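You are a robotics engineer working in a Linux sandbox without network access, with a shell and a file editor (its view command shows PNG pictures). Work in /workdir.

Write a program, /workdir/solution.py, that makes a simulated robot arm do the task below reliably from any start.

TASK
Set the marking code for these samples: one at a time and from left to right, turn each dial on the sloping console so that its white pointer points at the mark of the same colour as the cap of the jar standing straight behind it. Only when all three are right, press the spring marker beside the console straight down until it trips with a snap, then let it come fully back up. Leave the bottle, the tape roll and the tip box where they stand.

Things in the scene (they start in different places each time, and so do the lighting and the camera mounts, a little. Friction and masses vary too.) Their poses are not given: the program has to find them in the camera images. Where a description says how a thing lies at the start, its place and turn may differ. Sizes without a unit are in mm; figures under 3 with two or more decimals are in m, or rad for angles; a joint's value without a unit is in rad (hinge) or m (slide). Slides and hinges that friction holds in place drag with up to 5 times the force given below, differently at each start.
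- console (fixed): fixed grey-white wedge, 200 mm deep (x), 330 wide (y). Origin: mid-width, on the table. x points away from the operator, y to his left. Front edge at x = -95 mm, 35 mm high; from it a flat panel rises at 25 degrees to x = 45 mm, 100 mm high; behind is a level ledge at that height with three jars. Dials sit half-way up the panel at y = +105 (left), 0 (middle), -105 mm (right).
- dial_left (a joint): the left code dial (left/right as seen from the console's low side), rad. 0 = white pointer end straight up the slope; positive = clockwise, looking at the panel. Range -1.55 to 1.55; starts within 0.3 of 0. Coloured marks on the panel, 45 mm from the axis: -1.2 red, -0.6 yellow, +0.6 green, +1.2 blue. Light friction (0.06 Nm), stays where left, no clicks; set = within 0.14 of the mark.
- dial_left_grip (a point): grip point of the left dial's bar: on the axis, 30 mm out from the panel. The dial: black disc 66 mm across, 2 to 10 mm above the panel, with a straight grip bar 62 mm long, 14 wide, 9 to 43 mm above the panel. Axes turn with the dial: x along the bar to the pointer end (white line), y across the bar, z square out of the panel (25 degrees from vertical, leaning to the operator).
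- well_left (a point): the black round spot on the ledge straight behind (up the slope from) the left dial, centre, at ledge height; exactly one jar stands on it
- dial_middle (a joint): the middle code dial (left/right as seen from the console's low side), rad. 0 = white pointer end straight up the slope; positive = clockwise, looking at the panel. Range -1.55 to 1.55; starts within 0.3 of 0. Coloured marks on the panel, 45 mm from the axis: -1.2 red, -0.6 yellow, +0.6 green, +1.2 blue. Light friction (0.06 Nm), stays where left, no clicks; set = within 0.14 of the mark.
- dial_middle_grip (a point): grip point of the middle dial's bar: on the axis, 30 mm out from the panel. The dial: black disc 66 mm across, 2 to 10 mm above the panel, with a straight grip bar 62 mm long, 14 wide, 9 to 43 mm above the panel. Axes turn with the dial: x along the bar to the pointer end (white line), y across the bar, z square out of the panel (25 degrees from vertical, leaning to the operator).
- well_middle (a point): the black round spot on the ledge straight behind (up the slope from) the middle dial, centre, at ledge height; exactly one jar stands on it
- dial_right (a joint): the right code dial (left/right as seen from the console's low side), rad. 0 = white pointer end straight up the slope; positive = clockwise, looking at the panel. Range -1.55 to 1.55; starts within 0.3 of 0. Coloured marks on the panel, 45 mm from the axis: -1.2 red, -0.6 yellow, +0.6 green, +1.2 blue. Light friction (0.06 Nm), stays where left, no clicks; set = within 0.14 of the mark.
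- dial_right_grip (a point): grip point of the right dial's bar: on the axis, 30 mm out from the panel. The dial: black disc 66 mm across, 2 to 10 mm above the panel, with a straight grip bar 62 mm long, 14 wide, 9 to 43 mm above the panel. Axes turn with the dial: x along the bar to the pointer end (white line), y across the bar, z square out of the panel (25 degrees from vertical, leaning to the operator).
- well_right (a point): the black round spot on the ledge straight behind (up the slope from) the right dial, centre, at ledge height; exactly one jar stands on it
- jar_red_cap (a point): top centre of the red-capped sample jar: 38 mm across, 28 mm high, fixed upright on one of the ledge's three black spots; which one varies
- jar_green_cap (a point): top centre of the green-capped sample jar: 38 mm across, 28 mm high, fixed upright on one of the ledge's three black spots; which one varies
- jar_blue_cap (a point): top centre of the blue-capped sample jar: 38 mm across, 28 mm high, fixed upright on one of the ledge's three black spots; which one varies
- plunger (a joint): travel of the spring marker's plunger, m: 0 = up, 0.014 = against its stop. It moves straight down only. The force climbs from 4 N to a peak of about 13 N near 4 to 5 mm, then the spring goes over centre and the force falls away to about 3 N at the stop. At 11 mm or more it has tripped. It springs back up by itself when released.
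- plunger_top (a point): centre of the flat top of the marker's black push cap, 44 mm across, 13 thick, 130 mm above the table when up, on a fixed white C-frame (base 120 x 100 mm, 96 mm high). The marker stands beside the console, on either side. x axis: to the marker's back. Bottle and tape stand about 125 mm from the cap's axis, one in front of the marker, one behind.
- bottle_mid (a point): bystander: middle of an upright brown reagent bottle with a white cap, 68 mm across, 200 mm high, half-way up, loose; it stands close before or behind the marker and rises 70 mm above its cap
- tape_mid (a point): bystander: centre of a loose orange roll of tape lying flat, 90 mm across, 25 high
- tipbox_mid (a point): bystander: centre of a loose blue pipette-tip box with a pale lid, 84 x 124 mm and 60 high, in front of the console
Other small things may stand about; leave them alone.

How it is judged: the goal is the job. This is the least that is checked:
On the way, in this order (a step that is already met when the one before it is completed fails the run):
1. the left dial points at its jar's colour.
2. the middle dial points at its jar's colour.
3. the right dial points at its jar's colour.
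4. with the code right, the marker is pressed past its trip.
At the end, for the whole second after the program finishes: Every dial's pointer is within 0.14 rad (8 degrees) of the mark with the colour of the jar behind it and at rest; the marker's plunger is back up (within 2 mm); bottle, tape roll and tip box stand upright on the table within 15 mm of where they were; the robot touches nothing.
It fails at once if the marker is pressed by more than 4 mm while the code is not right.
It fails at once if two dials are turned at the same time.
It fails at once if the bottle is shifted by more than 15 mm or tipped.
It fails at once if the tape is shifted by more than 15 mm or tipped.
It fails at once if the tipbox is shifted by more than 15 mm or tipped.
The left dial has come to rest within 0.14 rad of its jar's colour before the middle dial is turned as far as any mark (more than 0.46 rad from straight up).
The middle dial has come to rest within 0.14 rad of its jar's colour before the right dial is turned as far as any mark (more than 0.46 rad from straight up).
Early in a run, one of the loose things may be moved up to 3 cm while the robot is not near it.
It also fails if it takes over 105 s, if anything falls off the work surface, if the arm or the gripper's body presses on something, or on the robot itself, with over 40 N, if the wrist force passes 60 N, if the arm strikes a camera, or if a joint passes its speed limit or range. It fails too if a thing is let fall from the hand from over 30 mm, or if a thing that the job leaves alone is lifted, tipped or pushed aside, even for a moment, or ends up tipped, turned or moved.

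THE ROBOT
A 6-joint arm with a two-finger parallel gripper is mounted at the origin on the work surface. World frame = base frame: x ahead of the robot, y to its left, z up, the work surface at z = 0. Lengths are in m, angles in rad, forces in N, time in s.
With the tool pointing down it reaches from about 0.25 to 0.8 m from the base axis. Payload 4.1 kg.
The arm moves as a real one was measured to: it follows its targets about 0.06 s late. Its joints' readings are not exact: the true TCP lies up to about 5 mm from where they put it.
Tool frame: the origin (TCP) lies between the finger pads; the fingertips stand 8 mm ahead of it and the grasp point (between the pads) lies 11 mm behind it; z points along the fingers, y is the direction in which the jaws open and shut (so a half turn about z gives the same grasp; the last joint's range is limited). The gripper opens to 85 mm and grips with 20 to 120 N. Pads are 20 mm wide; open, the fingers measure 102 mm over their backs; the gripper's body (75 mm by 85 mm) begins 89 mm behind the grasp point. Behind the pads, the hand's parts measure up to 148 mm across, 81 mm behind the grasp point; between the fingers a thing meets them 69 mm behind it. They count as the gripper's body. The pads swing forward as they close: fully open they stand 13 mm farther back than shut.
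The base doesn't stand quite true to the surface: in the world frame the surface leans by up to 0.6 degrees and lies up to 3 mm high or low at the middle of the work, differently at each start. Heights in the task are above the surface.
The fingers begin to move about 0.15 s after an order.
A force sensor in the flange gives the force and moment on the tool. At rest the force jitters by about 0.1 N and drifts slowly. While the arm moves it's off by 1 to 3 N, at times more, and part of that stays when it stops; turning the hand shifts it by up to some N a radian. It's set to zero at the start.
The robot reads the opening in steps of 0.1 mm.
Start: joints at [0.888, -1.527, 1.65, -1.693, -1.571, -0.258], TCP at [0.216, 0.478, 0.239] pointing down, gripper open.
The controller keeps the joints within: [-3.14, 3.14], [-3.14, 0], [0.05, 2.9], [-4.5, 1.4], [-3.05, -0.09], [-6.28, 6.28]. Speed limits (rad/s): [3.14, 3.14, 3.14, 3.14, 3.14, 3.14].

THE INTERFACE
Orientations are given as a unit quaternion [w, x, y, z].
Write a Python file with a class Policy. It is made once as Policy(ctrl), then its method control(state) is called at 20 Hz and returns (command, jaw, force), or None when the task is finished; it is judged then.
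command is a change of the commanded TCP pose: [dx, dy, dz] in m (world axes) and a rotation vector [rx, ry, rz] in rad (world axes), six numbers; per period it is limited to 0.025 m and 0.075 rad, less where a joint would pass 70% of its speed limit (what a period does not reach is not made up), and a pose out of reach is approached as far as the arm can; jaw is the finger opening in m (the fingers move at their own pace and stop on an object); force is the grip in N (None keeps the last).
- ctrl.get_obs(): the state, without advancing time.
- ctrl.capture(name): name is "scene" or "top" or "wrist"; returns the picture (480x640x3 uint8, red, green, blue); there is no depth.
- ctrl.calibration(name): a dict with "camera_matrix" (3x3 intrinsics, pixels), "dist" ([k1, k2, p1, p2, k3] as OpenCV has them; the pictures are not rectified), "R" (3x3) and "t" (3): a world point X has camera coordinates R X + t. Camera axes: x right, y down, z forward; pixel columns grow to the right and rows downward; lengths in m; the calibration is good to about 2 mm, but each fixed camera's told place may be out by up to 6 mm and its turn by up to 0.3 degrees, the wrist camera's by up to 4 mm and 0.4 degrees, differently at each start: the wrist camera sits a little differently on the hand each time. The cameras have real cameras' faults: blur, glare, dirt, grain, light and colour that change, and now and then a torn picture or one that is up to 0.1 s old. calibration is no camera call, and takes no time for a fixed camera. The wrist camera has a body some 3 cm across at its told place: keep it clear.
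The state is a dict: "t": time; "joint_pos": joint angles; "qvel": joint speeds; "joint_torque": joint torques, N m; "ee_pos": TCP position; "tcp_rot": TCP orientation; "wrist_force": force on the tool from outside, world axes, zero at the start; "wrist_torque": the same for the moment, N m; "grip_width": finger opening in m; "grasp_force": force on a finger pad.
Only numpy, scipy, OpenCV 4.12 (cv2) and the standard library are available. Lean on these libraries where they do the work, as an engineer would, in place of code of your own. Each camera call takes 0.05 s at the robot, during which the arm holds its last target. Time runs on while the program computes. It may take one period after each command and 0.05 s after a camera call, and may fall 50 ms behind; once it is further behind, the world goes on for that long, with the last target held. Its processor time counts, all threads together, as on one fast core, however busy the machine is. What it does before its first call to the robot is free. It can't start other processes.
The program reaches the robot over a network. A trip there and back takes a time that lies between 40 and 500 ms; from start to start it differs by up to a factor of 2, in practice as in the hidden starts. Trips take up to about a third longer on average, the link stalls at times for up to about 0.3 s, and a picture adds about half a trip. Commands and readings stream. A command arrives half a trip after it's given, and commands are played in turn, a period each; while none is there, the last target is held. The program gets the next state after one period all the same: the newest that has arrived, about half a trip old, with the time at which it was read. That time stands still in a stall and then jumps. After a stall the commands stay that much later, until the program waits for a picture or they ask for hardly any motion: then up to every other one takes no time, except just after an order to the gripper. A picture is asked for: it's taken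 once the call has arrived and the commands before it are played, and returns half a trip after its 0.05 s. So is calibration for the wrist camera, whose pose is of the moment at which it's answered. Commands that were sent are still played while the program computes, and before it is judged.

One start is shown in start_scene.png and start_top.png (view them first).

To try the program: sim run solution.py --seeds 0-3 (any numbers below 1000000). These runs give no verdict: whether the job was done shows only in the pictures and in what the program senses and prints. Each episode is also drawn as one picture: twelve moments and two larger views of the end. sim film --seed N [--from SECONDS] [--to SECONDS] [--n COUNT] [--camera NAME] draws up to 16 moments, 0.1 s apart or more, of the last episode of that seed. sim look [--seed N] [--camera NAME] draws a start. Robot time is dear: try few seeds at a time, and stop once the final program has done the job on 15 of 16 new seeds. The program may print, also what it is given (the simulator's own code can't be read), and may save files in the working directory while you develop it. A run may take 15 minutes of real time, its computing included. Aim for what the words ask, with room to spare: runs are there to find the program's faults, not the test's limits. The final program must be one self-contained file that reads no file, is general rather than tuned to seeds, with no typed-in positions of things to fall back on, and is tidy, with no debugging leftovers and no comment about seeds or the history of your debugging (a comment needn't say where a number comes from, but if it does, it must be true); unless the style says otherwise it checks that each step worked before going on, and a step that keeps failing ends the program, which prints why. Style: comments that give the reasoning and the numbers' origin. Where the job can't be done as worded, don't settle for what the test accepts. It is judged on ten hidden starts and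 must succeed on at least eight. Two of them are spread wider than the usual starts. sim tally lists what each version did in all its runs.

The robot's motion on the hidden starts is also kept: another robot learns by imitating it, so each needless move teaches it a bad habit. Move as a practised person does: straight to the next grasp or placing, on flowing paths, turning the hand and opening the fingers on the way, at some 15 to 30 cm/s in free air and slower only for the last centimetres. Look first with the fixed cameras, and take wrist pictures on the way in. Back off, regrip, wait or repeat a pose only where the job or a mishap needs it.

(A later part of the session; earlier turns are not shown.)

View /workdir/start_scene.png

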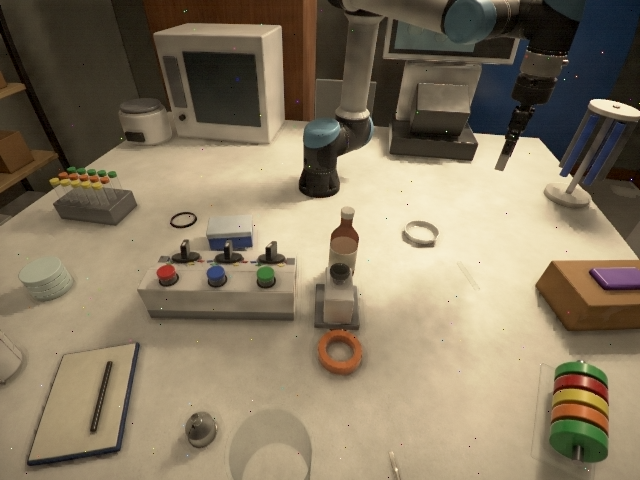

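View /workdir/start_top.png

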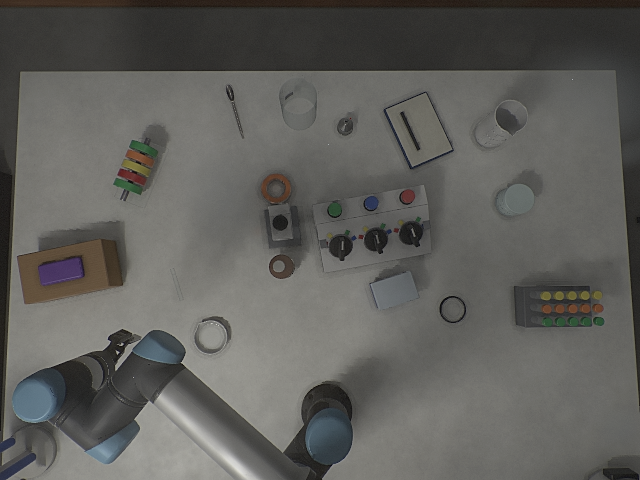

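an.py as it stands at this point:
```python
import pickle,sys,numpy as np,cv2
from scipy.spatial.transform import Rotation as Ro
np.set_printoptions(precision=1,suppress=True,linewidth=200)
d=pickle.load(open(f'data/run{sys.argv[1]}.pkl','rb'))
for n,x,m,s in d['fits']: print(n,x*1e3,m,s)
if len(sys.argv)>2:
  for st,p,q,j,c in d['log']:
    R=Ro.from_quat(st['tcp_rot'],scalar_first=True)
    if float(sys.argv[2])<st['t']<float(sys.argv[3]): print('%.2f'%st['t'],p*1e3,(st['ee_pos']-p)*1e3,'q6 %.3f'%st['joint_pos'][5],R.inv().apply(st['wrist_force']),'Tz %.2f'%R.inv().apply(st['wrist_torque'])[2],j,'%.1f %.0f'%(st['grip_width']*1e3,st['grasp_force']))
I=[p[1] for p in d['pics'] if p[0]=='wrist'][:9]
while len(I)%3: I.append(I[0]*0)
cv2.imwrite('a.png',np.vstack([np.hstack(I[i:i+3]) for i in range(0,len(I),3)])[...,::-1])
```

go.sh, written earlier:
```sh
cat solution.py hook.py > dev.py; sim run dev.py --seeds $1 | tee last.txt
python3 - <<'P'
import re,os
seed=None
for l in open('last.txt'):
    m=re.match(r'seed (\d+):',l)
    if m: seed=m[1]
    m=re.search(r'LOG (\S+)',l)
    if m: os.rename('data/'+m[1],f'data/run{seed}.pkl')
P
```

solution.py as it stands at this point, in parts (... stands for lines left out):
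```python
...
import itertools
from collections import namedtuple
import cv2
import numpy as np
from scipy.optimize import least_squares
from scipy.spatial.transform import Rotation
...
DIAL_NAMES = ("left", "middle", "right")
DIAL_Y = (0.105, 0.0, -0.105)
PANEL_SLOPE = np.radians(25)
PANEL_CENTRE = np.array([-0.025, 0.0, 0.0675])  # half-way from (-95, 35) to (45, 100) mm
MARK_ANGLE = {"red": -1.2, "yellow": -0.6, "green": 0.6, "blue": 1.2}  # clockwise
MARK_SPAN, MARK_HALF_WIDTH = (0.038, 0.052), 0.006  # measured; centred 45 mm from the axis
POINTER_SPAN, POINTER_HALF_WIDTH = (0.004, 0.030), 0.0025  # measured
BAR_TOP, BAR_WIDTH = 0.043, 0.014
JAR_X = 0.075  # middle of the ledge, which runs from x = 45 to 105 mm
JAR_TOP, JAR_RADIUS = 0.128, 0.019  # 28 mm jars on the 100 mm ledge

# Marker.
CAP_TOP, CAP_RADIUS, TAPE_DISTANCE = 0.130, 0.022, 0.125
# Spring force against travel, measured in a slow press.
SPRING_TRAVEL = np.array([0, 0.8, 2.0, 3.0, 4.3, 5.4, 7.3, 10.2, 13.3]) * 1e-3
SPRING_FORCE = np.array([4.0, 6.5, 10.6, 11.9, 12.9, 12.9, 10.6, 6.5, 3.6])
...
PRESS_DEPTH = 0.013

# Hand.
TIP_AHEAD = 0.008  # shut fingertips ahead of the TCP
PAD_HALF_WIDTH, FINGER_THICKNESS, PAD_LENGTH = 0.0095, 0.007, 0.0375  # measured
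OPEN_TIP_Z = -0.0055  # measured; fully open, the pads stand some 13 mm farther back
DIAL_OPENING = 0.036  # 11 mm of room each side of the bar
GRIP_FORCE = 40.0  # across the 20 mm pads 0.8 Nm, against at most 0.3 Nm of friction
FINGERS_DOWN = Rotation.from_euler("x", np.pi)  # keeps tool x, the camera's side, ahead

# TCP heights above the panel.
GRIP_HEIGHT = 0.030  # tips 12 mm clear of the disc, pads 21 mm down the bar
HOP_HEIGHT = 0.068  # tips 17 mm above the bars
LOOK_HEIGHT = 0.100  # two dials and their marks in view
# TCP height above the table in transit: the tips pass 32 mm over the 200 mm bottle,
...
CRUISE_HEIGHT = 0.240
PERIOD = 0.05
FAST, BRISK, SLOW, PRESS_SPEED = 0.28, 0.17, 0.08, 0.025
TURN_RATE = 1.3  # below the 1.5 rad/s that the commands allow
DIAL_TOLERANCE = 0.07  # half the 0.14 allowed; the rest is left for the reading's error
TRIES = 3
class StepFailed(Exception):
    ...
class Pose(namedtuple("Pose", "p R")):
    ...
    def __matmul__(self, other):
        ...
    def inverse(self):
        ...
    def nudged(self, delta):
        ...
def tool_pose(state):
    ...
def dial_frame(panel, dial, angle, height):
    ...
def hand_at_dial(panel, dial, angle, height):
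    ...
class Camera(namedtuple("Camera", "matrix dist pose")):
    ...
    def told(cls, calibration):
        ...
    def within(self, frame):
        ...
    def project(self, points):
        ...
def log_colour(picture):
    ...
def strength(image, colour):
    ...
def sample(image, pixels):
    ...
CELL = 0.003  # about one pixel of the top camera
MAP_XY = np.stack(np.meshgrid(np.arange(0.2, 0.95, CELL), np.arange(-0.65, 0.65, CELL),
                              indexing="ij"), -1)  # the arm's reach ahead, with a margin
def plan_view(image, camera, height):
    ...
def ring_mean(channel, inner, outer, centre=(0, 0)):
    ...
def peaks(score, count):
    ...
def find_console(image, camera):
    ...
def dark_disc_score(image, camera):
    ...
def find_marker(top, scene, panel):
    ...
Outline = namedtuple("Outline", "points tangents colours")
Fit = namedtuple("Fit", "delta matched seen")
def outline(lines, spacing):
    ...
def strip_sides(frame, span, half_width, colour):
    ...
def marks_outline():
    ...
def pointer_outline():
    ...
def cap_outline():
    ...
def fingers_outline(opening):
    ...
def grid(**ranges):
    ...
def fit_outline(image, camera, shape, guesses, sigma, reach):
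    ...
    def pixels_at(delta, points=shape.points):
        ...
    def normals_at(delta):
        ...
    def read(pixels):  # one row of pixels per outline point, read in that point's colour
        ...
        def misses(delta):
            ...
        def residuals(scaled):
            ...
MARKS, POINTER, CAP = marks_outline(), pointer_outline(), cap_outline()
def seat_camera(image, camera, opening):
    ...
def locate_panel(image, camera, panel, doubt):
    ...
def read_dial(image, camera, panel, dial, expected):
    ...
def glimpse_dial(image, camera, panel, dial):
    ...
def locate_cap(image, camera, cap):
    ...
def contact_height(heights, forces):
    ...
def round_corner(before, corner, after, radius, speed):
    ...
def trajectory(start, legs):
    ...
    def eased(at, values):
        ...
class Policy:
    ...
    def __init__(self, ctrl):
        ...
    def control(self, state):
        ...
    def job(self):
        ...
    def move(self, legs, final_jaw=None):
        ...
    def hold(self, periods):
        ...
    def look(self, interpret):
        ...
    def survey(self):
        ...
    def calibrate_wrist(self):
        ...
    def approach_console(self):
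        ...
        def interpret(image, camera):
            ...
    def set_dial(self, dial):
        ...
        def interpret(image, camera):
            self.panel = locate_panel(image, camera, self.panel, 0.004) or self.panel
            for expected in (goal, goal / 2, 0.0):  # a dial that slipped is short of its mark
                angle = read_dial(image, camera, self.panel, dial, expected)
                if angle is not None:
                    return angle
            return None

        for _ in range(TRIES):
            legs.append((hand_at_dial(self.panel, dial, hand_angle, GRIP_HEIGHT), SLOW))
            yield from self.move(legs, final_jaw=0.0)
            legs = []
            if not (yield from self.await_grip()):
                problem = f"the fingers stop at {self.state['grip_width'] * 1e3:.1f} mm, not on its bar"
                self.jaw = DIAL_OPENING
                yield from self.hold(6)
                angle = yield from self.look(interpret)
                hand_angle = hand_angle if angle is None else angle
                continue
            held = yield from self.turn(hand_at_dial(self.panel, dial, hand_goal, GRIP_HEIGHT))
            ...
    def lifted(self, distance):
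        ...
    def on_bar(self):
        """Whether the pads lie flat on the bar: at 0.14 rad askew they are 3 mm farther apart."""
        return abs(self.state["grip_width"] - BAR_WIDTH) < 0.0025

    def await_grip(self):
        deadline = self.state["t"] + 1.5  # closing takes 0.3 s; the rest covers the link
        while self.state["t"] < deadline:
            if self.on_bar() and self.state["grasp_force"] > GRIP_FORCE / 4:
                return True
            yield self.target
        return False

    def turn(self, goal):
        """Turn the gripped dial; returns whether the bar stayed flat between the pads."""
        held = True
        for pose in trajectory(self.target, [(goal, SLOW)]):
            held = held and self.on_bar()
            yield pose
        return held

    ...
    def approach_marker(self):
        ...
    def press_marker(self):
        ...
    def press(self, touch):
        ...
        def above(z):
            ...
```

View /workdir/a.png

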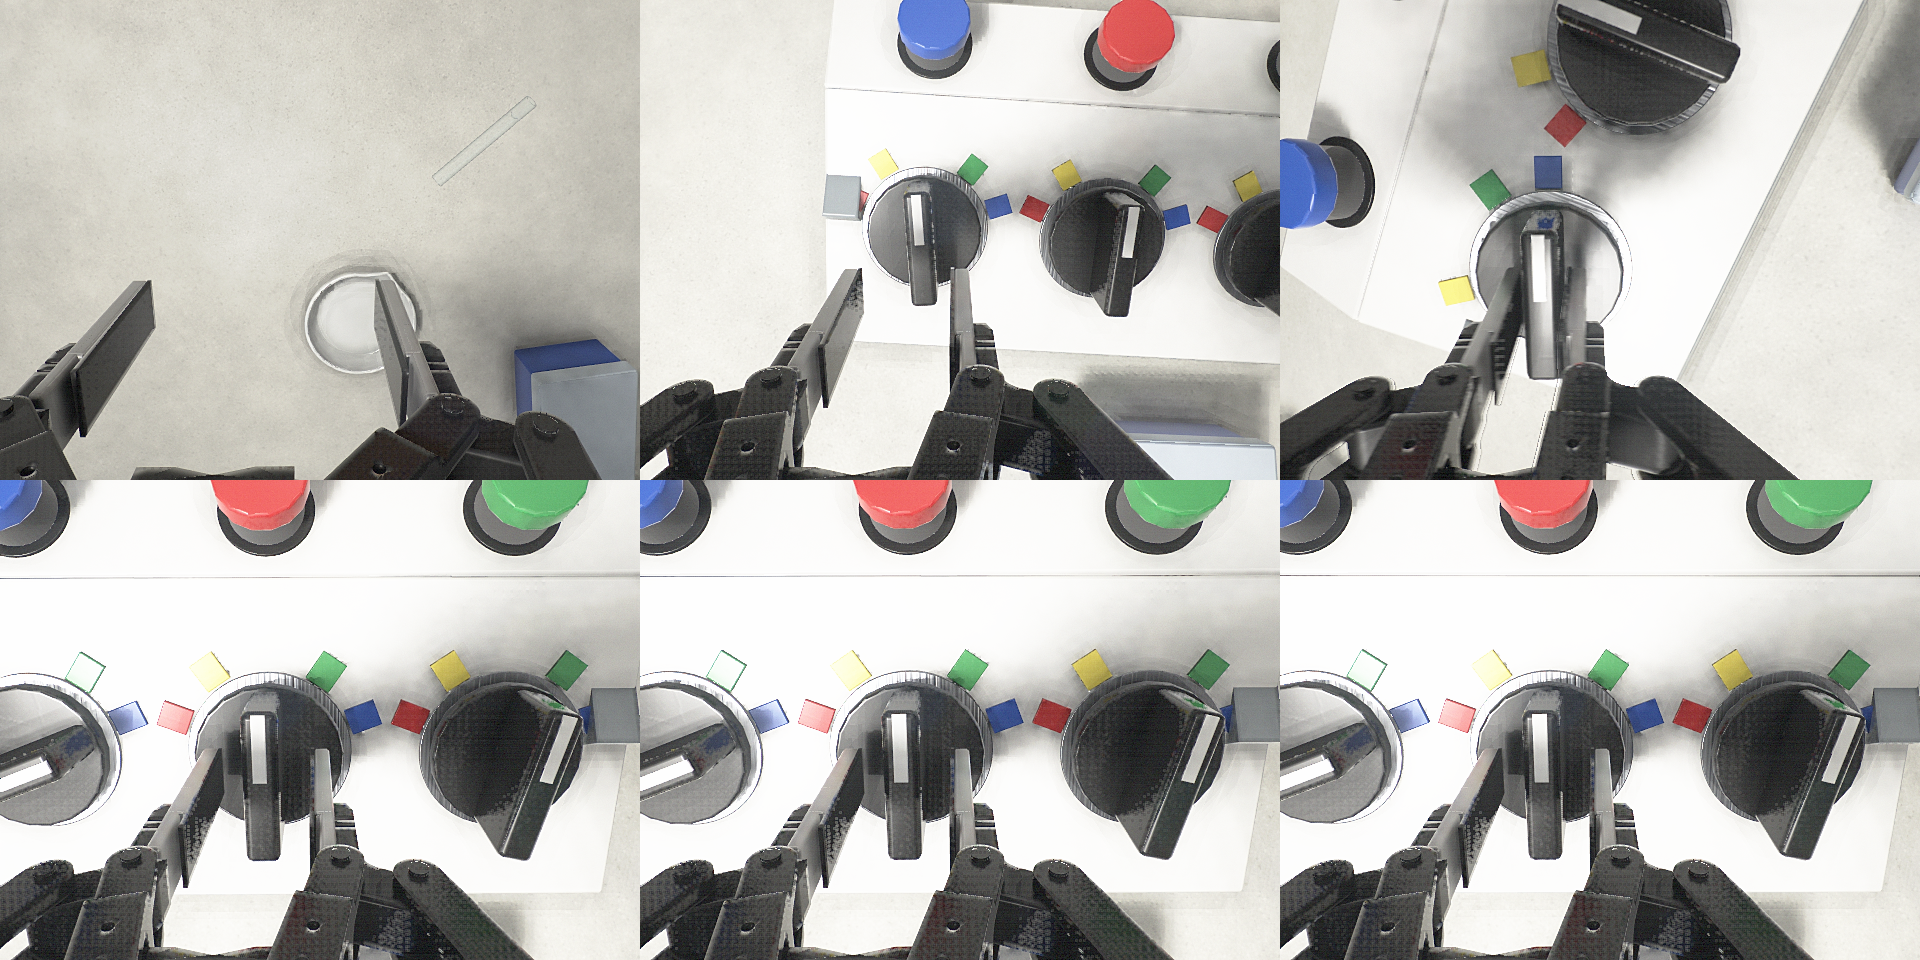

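```bash
cd /workdir; python3 - <<'E'
s=open('solution.py').read()
s=s.replace("BAR_TOP, BAR_WIDTH = 0.043, 0.014","BAR_TOP = 0.043")
s=s.replace("FINGERS_DOWN =","GRIPPED_WIDTH = 0.0115  # measured: what the opening reads on the 14 mm bar at that force\nFINGERS_DOWN =",1)
s=s.replace('''        """Whether the pads lie flat on the bar: at 0.14 rad askew they are 3 mm farther apart."""
        return abs(self.state["grip_width"] - BAR_WIDTH) < 0.0025''','''        """Whether the pads lie flat on the bar: 0.1 rad askew would part them by 2 mm more."""
        return abs(self.state["grip_width"] - GRIPPED_WIDTH) < 0.002''')
s=s.replace('''        held = True
        for pose in trajectory(self.target, [(goal, SLOW)]):
            held = held and self.on_bar()
            yield pose
        return held''','''        held, give = True, np.zeros(3)
        for pose in trajectory(self.target, [(goal, SLOW)]):
            held = held and self.on_bar()
            # A hand off the axis is pushed towards it, and gives way. Turning alone shifts the
            # reading by up to 13 N (measured), hence the dead band. 0.005 mm/N per period stays
            # stable at 16 N/mm with readings 0.4 s late.
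            push = self.state["wrist_force"] - unloaded
            size = np.linalg.norm(push)
            if size > 18:
                give += 5e-6 * push * (1 - 18 / size)
            yield Pose(pose.p + give, pose.R)
        return held''')
s=s.replace("def turn(self, goal):","def turn(self, goal, unloaded):")
s=s.replace('''            legs = []
            if not (yield''','''            legs, unloaded = [], np.array(self.state["wrist_force"])
            if not (yield''')
s=s.replace("held = yield from self.turn(hand_at_dial(self.panel, dial, hand_goal, GRIP_HEIGHT))","turned = hand_at_dial(self.panel, dial, hand_goal, GRIP_HEIGHT)\n            held = yield from self.turn(turned, unloaded)")
open('solution.py','w').write(s)
E
bash go.sh 0,2,7; python3 an.py 2 12.5 30
```

```text
seed 0: ran (20.71 s, 0.12 s of it while the program computed)
  peaks (forces smoothed over 0.04 s; joint_speed as a share of its limit): {'wrist_N': 14.89, 'joint_speed': 0.48}
  printed:
    Code, left to right: blue, red, green
    The left dial reads +1.201 for blue (+1.2).
    The middle dial reads -1.200 for red (-1.2).
    The right dial reads +0.584 for green (+0.6).
    The marker tripped: 12.6 mm of travel, 13.5 N at the peak.
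    Done: code set and marker tripped.
    LOG r850342.pkl
seed 2: ran (21.49 s, 0.13 s of it while the program computed)
  peaks (forces smoothed over 0.04 s; joint_speed as a share of its limit): {'wrist_N': 16.27, 'joint_speed': 0.44}
  printed:
    Code, left to right: green, red, blue
    The left dial reads +0.593 for green (+0.6).
    The middle dial reads -1.200 for red (-1.2).
    The right dial reads +1.190 for blue (+1.2).
    The marker tripped: 12.6 mm of travel, 13.7 N at the peak.
    Done: code set and marker tripped.
    LOG r247543.pkl
seed 7: ran (22.6 s, 0.14 s of it while the program computed)
  peaks (forces smoothed over 0.04 s; joint_speed as a share of its limit): {'wrist_N': 14.76, 'joint_speed': 0.49}
  printed:
    Code, left to right: red, blue, green
    The left dial reads -1.195 for red (-1.2).
    The middle dial reads +1.186 for blue (+1.2).
    The right dial reads +0.600 for green (+0.6).
    The marker tripped: 12.5 mm of travel, 12.9 N at the peak.
    Done: code set and marker tripped.
    LOG r307923.pkl
seed 0 drawn, picture: /workdir/pics/film_17_0.png
seed 2 drawn, picture: /workdir/pics/film_17_2.png
seed 7 drawn, picture: /workdir/pics/film_17_7.png
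3 run
fing [-2.1  0.7  0.5 -0.5  1.1  1.1] 150 188
marks [-6.3 -6.1  1.2 -0.3  0.6  0.4] 126 126
ptr [  0.6   0.3   0.1   0.    0.  -94. ] 40 40
ptr [ 0.5  0.1  0.4 -0.   0.  58. ] 40 40
marks [ 0.3 -0.   0.4  2.   0.3 -1.2] 107 107
ptr [ 0.4  0.5 -0.  -0.   0.   6.6] 40 40
marks [-0.5  0.4 -1.4  0.7  0.5 -0.2] 106 126
ptr [ 0. -0. -0.  0.  0. -0.] 32 40
marks [-0.6  0.7  1.   0.9 -0.2 -1.5] 32 81
ptr [-0.  0.  0.  0. -0.  0.] 25 40
ptr [  -0.5    0.4    0.8    0.     0.  -590.4] 40 40
cap [-2.6  1.2 -7.4 -0.   0.   0. ] 52 60
12.53 [506.7  86.3  91.9] [0.1 0.7 0.3] q6 0.178 [-4.7 -3.4 -7.3] Tz 0.05 0.0 11.5 41
12.57 [506.7  86.3  91.9] [0.1 0.7 0.3] q6 0.178 [-4.7 -3.5 -7.3] Tz 0.05 0.0 11.5 41
12.61 [506.7  86.3  91.9] [0.1 0.7 0.3] q6 0.178 [-4.9 -3.3 -7.2] Tz 0.05 0.0 11.5 41
12.65 [506.7  86.3  91.9] [0.1 0.7 0.3] q6 0.178 [-4.9 -3.4 -7.3] Tz 0.04 0.0 11.5 41
12.70 [506.7  86.3  91.9] [0.1 0.7 0.3] q6 0.178 [-4.6 -3.2 -7.4] Tz 0.05 0.0 11.5 41
12.74 [506.7  86.3  91.9] [0.1 0.7 0.2] q6 0.178 [-4.8 -3.5 -7.3] Tz 0.01 0.0 11.5 41
12.79 [506.7  86.3  91.9] [0.1 0.7 0.3] q6 0.182 [-5.1 -3.3 -7.4] Tz -0.13 0.0 11.5 41
12.88 [506.7  86.3  91.9] [0.1 0.7 0.2] q6 0.210 [-5.6 -3.5 -7.8] Tz -0.13 0.0 11.5 41
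12.93 [506.7  86.3  91.9] [0.1 0.7 0.3] q6 0.254 [-5.5 -2.1 -7.8] Tz -0.13 0.0 11.5 41
12.98 [506.7  86.3  91.9] [0.1 0.7 0.3] q6 0.305 [-5.4 -1.  -7.8] Tz -0.13 0.0 11.5 41
13.03 [506.7  86.3  91.9] [0.1 0.6 0.2] q6 0.355 [-6.3 -1.6 -8.7] Tz -0.12 0.0 11.5 41
13.07 [506.7  86.3  91.9] [0.1 0.6 0.2] q6 0.419 [-6.3 -0.1 -8.9] Tz -0.13 0.0 11.5 41
13.12 [506.7  86.3  91.9] [0.  0.6 0.2] q6 0.483 [-7.   0.  -9.6] Tz -0.12 0.0 11.5 42
13.18 [506.7  86.3  91.9] [0.  0.6 0.2] q6 0.548 [-7.4  1.1 -9.6] Tz -0.13 0.0 11.5 42
13.22 [506.7  86.3  91.9] [0.  0.6 0.2] q6 0.602 [-7.4  2.  -9.7] Tz -0.14 0.0 11.5 42
13.27 [506.7  86.3  91.9] [-0.   0.6  0.2] q6 0.667 [ -8.5   1.5 -10.5] Tz -0.13 0.0 11.5 42
13.32 [506.7  86.3  91.9] [-0.   0.5  0.2] q6 0.732 [ -8.    2.6 -10.7] Tz -0.14 0.0 11.5 42
13.37 [506.7  86.3  91.9] [-0.   0.5  0.2] q6 0.797 [ -8.    4.2 -11.3] Tz -0.14 0.0 11.5 42
13.42 [506.7  86.3  91.9] [-0.1  0.5  0.2] q6 0.862 [ -7.9   5.6 -12.1] Tz -0.14 0.0 11.5 42
13.47 [506.7  86.3  91.9] [-0.1  0.5  0.1] q6 0.938 [ -7.8   5.8 -12.5] Tz -0.14 0.0 11.5 42
13.53 [506.7  86.3  91.9] [-0.1  0.5  0.1] q6 1.003 [ -8.    6.5 -12.9] Tz -0.14 0.0 11.5 42
13.57 [506.7  86.3  91.9] [-0.1  0.5  0.1] q6 1.057 [ -8.    7.9 -13.3] Tz -0.14 0.0 11.5 42
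13.62 [506.7  86.3  91.9] [-0.1  0.5  0.1] q6 1.122 [ -6.5   8.1 -14.2] Tz -0.14 0.036 11.5 42
13.68 [506.7  86.3  91.9] [-0.2  0.5  0.1] q6 1.196 [ -6.4   9.2 -14.4] Tz -0.15 0.036 11.5 42
13.72 [506.7  86.3  91.9] [-0.2  0.5  0.1] q6 1.251 [ -6.8  11.  -14.8] Tz -0.13 0.036 11.5 42
13.78 [506.7  86.3  91.9] [-0.2  0.5  0.1] q6 1.295 [ -6.2  10.2 -15.5] Tz -0.14 0.036 11.5 42
13.82 [506.6  86.3  92.2] [-0.1  0.5 -0.2] q6 1.325 [ -5.   10.9 -15.3] Tz -0.14 0.036 11.5 42
14.28 [506.   86.5  93.4] [ 0.7 -0.1 -1.5] q6 1.348 [-1.6  4.9 -0.9] Tz 0.02 0.036 36.0 0
14.33 [504.7  86.7  96.3] [ 2.  -0.4 -4.4] q6 1.348 [-1.9  4.8 -1.2] Tz 0.01 0.036 36.0 0
14.38 [502.5  87.2 101.1] [ 4.2 -0.9 -9.2] q6 1.348 [-1.7  4.8 -1.1] Tz 0.01 0.036 36.0 0
14.45 [499.7  87.8 107.7] [  7.   -1.5 -15.8] q6 1.348 [-1.7  4.7 -0.9] Tz 0.01 0.036 36.0 0
14.49 [496.9  88.4 115.8] [  9.9  -2.1 -23.8] q6 1.348 [-1.7  4.7 -1.1] Tz 0.02 0.036 36.0 0
14.54 [494.9  88.9 125.1] [ 11.8  -2.5 -33.2] q6 1.348 [-1.8  5.2 -1. ] Tz 0.02 0.036 36.0 0
14.60 [494.1  89.  136. ] [ 12.2  -2.6 -43.4] q6 1.348 [-2.   4.9 -1.2] Tz 0.02 0.036 36.0 0
14.65 [494.6  88.9 148.2] [ 11.3  -2.4 -54.7] q6 1.348 [-1.5  4.6 -0. ] Tz 0.01 0.0 36.0 0
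14.71 [496.1  88.5 161.4] [  8.5  -1.8 -65.4] q6 1.348 [-2.   5.   0.9] Tz 0.01 0.0 36.0 0
14.76 [498.2  87.6 175.1] [  4.3  -0.4 -74.7] q6 1.349 [-2.   5.6 -0.3] Tz 0.03 0.0 36.0 0
14.78 [501.   85.9 188.5] [  0.7   1.4 -86.2] q6 1.349 [-2.1  5.5 -0.8] Tz 0.02 0.0 36.0 0
14.78 [504.5  83.  201.3] [ -3.3   4.4 -98. ] q6 1.349 [-1.5  6.  -0.7] Tz 0.00 0.0 36.0 0
14.83 [509.1  78.4 212.9] [ -10.6    9.6 -102.5] q6 1.348 [-2.2  6.4 -0.6] Tz 0.01 0.0 36.0 0
14.94 [514.9  71.8 222.6] [-20.5  17.2 -92.1] q6 1.324 [-1.2  7.3 -0.4] Tz 0.01 0.0 36.0 0
15.01 [521.6  63.4 230.1] [-27.   25.6 -83.8] q6 1.288 [-1.7  6.6 -1.3] Tz 0.02 0.0 36.0 0
15.06 [529.1  53.6 235. ] [-33.1  35.  -75.6] q6 1.253 [-1.7  6.1 -1.2] Tz 0.03 0.0 36.0 0
15.09 [537.   42.8 237.9] [-39.6  45.2 -69.4] q6 1.227 [-3.4  6.8 -2. ] Tz 0.03 0.0 32.4 0
15.14 [545.   31.6 239.3] [-45.1  55.1 -57.1] q6 1.186 [-2.4  4.7 -2. ] Tz 0.02 0.0 25.1 0
15.17 [553.   20.3 239.8] [-51.6  65.4 -51. ] q6 1.164 [-3.1  5.8 -0.9] Tz 0.02 0.0 21.3 0
15.22 [561.1   8.8 240. ] [-55.9  73.8 -38.4] q6 1.119 [-3.9  4.2  0. ] Tz 0.02 0.0 13.9 0
15.28 [569.1  -2.7 240. ] [-58.4  79.6 -25. ] q6 1.063 [-3.6  5.6 -1.8] Tz 0.03 0.0 5.1 0
15.32 [577.1 -14.1 240. ] [-60.5  84.2 -15.6] q6 1.011 [-3.6  4.6 -2.8] Tz 0.03 0.0 0.3 0
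15.39 [585.2 -25.6 240. ] [-59.2  83.8  -6.8] q6 0.939 [-2.7  5.3 -2.7] Tz 0.03 0.0 0.0 0
15.45 [593.2 -37.  240. ] [-58.3  83.2  -2.5] q6 0.875 [-2.2  4.6 -2.6] Tz 0.02 0.0 0.0 0
15.50 [601.2 -48.5 240. ] [-58.4  83.6  -0.7] q6 0.820 [-3.4  4.9 -1. ] Tz 0.04 0.0 0.0 0
15.53 [609.  -59.6 240. ] [-62.2  89.   -0.2] q6 0.792 [-1.7  5.8 -0.2] Tz 0.03 0.0 0.0 0
15.56 [615.9 -69.4 240. ] [-63.7  91.2   0.1] q6 0.757 [-2.8  5.  -0.8] Tz 0.03 0.0 0.0 0
15.61 [621.1 -76.9 240. ] [-61.   87.2   0.2] q6 0.704 [-2.2  4.6 -1. ] Tz 0.04 0.0 0.0 0
15.63 [624.4 -81.5 240. ] [-60.3  86.1   0.2] q6 0.678 [-2.6  4.4 -0.7] Tz 0.03 0.0 0.0 0
15.68 [625.9 -83.7 240. ] [-53.7  76.8   0.2] q6 0.628 [-2.7  3.3 -1.2] Tz 0.03 0.0 0.0 0
15.80 [626.3 -84.3 240. ] [-35.4  50.6   0.1] q6 0.515 [-3.   2.5 -1.3] Tz 0.03 0.0 0.0 0
15.81 [626.4 -84.3 240. ] [-34.1  48.8   0.1] q6 0.507 [-3.4  3.1 -1. ] Tz 0.03 0.0 0.0 0
15.84 [626.4 -84.3 240. ] [-28.8  41.2   0.1] q6 0.476 [-2.9  3.9 -1.3] Tz 0.05 0.0 0.0 0
15.89 [626.4 -84.3 240. ] [-20.9  29.9   0.1] q6 0.432 [-1.6  3.  -0.7] Tz 0.04 0.0 0.0 0
16.00 [626.3 -84.3 239.5] [-6.8  9.8  0.4] q6 0.356 [-0.2  4.8  0.2] Tz 0.03 0.0 0.0 0
16.47 [626.2 -84.3 237.2] [ 0.1 -0.   2.8] q6 0.318 [-2.3  3.3  0.3] Tz 0.03 0.0 0.0 0
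16.48 [626.  -84.2 232. ] [ 0.3 -0.2  8. ] q6 0.318 [-2.2  3.   0.4] Tz 0.02 0.0 0.0 0
16.52 [625.7 -84.  223.2] [ 0.7 -0.3 16.8] q6 0.318 [-2.3  3.1  0.3] Tz 0.02 0.0 0.0 0
16.62 [625.2 -83.8 211.6] [ 1.1 -0.5 28.4] q6 0.318 [-2.5  3.3  0.5] Tz 0.02 0.0 0.0 0
16.68 [624.7 -83.6 198.6] [ 1.6 -0.7 41.4] q6 0.318 [-2.3  3.3  0.2] Tz 0.03 0.0 0.0 0
16.73 [624.3 -83.4 186. ] [ 2.1 -0.9 53.9] q6 0.318 [-2.4  3.5  0.2] Tz 0.03 0.0 0.0 0
16.75 [624.  -83.3 174.6] [ 2.4 -1.1 65. ] q6 0.318 [-2.4  3.8 -0.7] Tz 0.02 0.0 0.0 0
16.78 [623.9 -83.2 164.8] [ 2.5 -1.1 73.8] q6 0.318 [-2.6  4.1 -0.5] Tz 0.04 0.0 0.0 0
16.79 [623.8 -83.2 157. ] [ 2.6 -1.2 81.2] q6 0.318 [-2.3  3.7 -0.8] Tz 0.03 0.0 0.0 0
16.79 [623.8 -83.2 151.3] [ 2.6 -1.2 87. ] q6 0.318 [-2.3  3.7 -0.8] Tz 0.03 0.0 0.0 0
16.98 [623.8 -83.2 147.4] [ 2.1 -0.9 70.1] q6 0.318 [-2.2  3.2 -1. ] Tz 0.03 0.0 0.0 0
17.02 [623.8 -83.2 145.1] [ 1.4 -0.6 60.4] q6 0.318 [-1.7  2.7  3.1] Tz 0.04 0.0 0.0 0
17.03 [623.8 -83.2 146.3] [ 1.2 -0.5 57.4] q6 0.318 [-1.3  3.4  5. ] Tz 0.04 0.0 0.0 0
17.08 [623.8 -83.2 147.6] [ 0.5 -0.3 49.8] q6 0.318 [-3.5  2.6 -2.4] Tz 0.04 0.0 0.0 0
17.17 [623.8 -83.2 148.8] [ 0.8 -0.3 33.5] q6 0.318 [-3.5  4.6 -0.3] Tz 0.04 0.0 0.0 0
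17.19 [623.8 -83.2 150.1] [ 0.5 -0.2 26.6] q6 0.318 [-2.9  4.1  0.6] Tz 0.03 0.0 0.0 0
17.27 [623.8 -83.2 148.8] [-0.1  0.  11.8] q6 0.318 [-2.5  2.7  0.5] Tz 0.03 0.0 0.0 0
17.33 [623.8 -83.2 147.6] [-0.2  0.1  5.3] q6 0.318 [-3.1  3.   0.6] Tz 0.04 0.0 0.0 0
17.38 [623.8 -83.2 146.3] [-0.2  0.1  2. ] q6 0.318 [-3.1  3.1  0.7] Tz 0.03 0.0 0.0 0
17.41 [623.8 -83.2 145.1] [-0.2  0.1  1.7] q6 0.318 [-3.   3.1  0.9] Tz 0.04 0.0 0.0 0
17.44 [623.8 -83.2 143.8] [-0.2  0.1  1.7] q6 0.318 [-2.5  3.6  2.5] Tz 0.03 0.0 0.0 0
17.49 [623.8 -83.2 142.6] [-0.3  0.1  3.2] q6 0.318 [-2.1  3.5  1. ] Tz 0.03 0.0 0.0 0
17.57 [623.8 -83.2 141.3] [-0.1  0.   6.5] q6 0.318 [-2.6  3.2  0.2] Tz 0.03 0.0 0.0 0
17.62 [623.8 -83.2 140.1] [ 0.  -0.   9.3] q6 0.318 [-2.1  3.5 -0.7] Tz 0.02 0.0 0.0 0
17.68 [623.8 -83.2 138.8] [ 0.2 -0.  10.6] q6 0.318 [-2.5  3.4 -0.3] Tz 0.04 0.0 0.0 0
17.73 [623.8 -83.2 137.6] [ 0.1 -0.  10.8] q6 0.318 [-2.7  3.8  0.2] Tz 0.03 0.0 0.0 0
17.77 [623.8 -83.2 136.3] [ 0.1  0.  10.7] q6 0.318 [-2.8  3.8 -0. ] Tz 0.04 0.0 0.0 0
17.79 [623.8 -83.2 135.1] [ 0.  -0.  11.5] q6 0.318 [-3.   4.  -0.1] Tz 0.04 0.0 0.0 0
17.84 [623.8 -83.2 133.8] [ 0.   0.  11.4] q6 0.318 [-2.5  3.4 -0.4] Tz 0.03 0.0 0.0 0
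17.92 [623.8 -83.2 132.6] [ 0.   0.  10.8] q6 0.318 [-2.2  3.7 -0.1] Tz 0.02 0.0 0.0 0
17.97 [623.8 -83.2 131.3] [ 0.   0.  10.8] q6 0.318 [-2.4  3.3 -0.3] Tz 0.03 0.0 0.0 0
18.02 [623.8 -83.2 130.1] [ 0.   0.  10.6] q6 0.318 [-2.1  3.9 -0.6] Tz 0.03 0.0 0.0 0
18.07 [623.8 -83.2 128.8] [ 0.  -0.  10.6] q6 0.318 [-2.7  3.2 -0.7] Tz 0.04 0.0 0.0 0
18.12 [623.8 -83.2 127.6] [ 0.  -0.  10.6] q6 0.318 [-2.8  3.1 -0.3] Tz 0.04 0.0 0.0 0
18.17 [623.8 -83.2 126.3] [ 0.   0.  10.8] q6 0.318 [-2.1  3.  -0.5] Tz 0.03 0.0 0.0 0
18.20 [623.8 -83.2 125.1] [ 0.  -0.  11.2] q6 0.318 [-2.5  3.2 -0.8] Tz 0.04 0.0 0.0 0
18.25 [623.8 -83.2 123.8] [ 0.   0.  11.2] q6 0.318 [-2.7  2.9 -0.9] Tz 0.03 0.0 0.0 0
18.32 [623.8 -83.2 122.6] [ 0.1  0.  10.9] q6 0.318 [-6.6  4.5 -9. ] Tz 0.03 0.0 0.0 4
18.38 [623.8 -83.2 121.9] [ 0.1  0.  10.5] q6 0.318 [ -8.3   5.1 -11.6] Tz 0.02 0.0 0.0 6
18.43 [623.8 -83.2 122. ] [0.  0.  9.4] q6 0.318 [ -9.4   6.1 -13.2] Tz 0.03 0.0 0.0 6
18.48 [623.8 -83.2 121.9] [0.  0.1 8.4] q6 0.318 [ -9.8   6.  -13.1] Tz 0.02 0.0 0.0 7
18.52 [623.8 -83.2 122. ] [0.  0.1 7. ] q6 0.318 [ -9.9   5.7 -12. ] Tz 0.02 0.0 0.0 6
18.56 [623.8 -83.2 121.9] [-0.   0.1  6.2] q6 0.318 [ -9.9   5.9 -11.9] Tz 0.02 0.0 0.0 6
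18.61 [623.8 -83.2 121.9] [-0.1  0.1  4.9] q6 0.318 [ -9.3   6.  -10.5] Tz 0.02 0.0 0.0 5
18.68 [623.8 -83.2 121.9] [-0.1  0.1  3.2] q6 0.318 [-7.3  5.7 -8.5] Tz 0.01 0.0 0.0 4
18.73 [623.8 -83.2 121.8] [-0.1  0.1  1.9] q6 0.318 [-6.8  4.6 -6.1] Tz 0.02 0.0 0.0 3
18.75 [623.8 -83.2 121.8] [-0.1  0.1  1.3] q6 0.318 [-6.7  4.4 -4.9] Tz 0.03 0.0 0.0 3
18.80 [623.8 -83.2 121.9] [-0.1  0.1  0.4] q6 0.318 [-5.9  3.8 -4.2] Tz 0.02 0.0 0.0 2
18.83 [623.8 -83.2 122. ] [-0.1  0.1  0.2] q6 0.318 [-5.8  3.9 -4.2] Tz 0.02 0.0 0.0 2
18.88 [623.8 -83.2 122.3] [-0.1  0.1 -0.1] q6 0.318 [-6.2  4.  -4.1] Tz 0.04 0.0 0.0 2
18.97 [623.8 -83.2 123. ] [-0.1  0.1 -0.9] q6 0.318 [-6.4  3.8 -4.1] Tz 0.02 0.0 0.0 2
18.97 [623.8 -83.2 124.3] [-0.1  0.1 -2.2] q6 0.318 [-6.4  3.8 -4.1] Tz 0.02 0.0 0.0 2
18.97 [623.8 -83.2 126. ] [-0.1  0.1 -3.9] q6 0.318 [-6.4  3.8 -4.1] Tz 0.02 0.0 0.0 2
18.97 [623.8 -83.2 127.9] [-0.1  0.1 -5.8] q6 0.318 [-6.4  3.8 -4.1] Tz 0.02 0.0 0.0 2
19.16 [623.8 -83.2 129.9] [-0.1  0.2 -7.8] q6 0.318 [-6.5  4.  -4. ] Tz 0.03 0.0 0.0 2
19.22 [623.8 -83.2 132. ] [-0.1  0.1 -9.9] q6 0.318 [-6.4  4.1 -3.9] Tz 0.03 0.0 0.0 2
19.27 [623.8 -83.2 134.6] [ -0.1   0.1 -12.6] q6 0.318 [-6.3  4.1 -4. ] Tz 0.02 0.0 0.0 2
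19.31 [623.8 -83.2 138.4] [ -0.1   0.1 -16.2] q6 0.318 [-6.2  3.9 -4. ] Tz 0.03 0.0 0.0 2
19.36 [623.8 -83.2 143.6] [ -0.2   0.1 -21. ] q6 0.318 [-6.3  4.2 -3.8] Tz 0.02 0.0 0.0 2
19.40 [623.8 -83.2 150.4] [ -0.2   0.1 -27.1] q6 0.318 [-6.2  4.7 -4.6] Tz 0.02 0.0 0.0 2
19.45 [623.8 -83.2 158.2] [ -0.2   0.1 -33.6] q6 0.318 [-7.   4.3 -5.8] Tz 0.02 0.0 0.0 3
19.52 [623.8 -83.2 166.4] [ -0.1   0.1 -39.3] q6 0.318 [-8.2  5.8 -9.4] Tz 0.02 0.0 0.0 5
19.57 [623.8 -83.2 173.7] [ -0.1   0.1 -44.5] q6 0.318 [ -9.4   5.9 -11.4] Tz 0.02 0.0 0.0 6
19.61 [623.8 -83.2 179.4] [ -0.    0.1 -48.4] q6 0.318 [ -8.7   6.3 -12. ] Tz 0.02 0.0 0.0 6
19.66 [623.8 -83.2 183.1] [  0.    0.  -49.7] q6 0.318 [-6.   4.7 -7.6] Tz 0.02 0.0 0.0 4
19.71 [623.8 -83.2 184.8] [  0.    0.  -48.9] q6 0.318 [-2.1  3.9  0.9] Tz 0.03 0.0 0.0 0
19.76 [623.8 -83.2 185.4] [ -0.1   0.1 -45.8] q6 0.318 [-2.2  3.5  0.7] Tz 0.03 0.0 0.0 0
19.77 [623.8 -83.2 185.5] [ -0.1   0.1 -45.1] q6 0.318 [-2.4  3.1  0.9] Tz 0.03 0.0 0.0 0
19.81 [623.8 -83.2 185.5] [ -0.2   0.1 -40.5] q6 0.318 [-2.5  3.3  1.1] Tz 0.04 0.0 0.0 0
```

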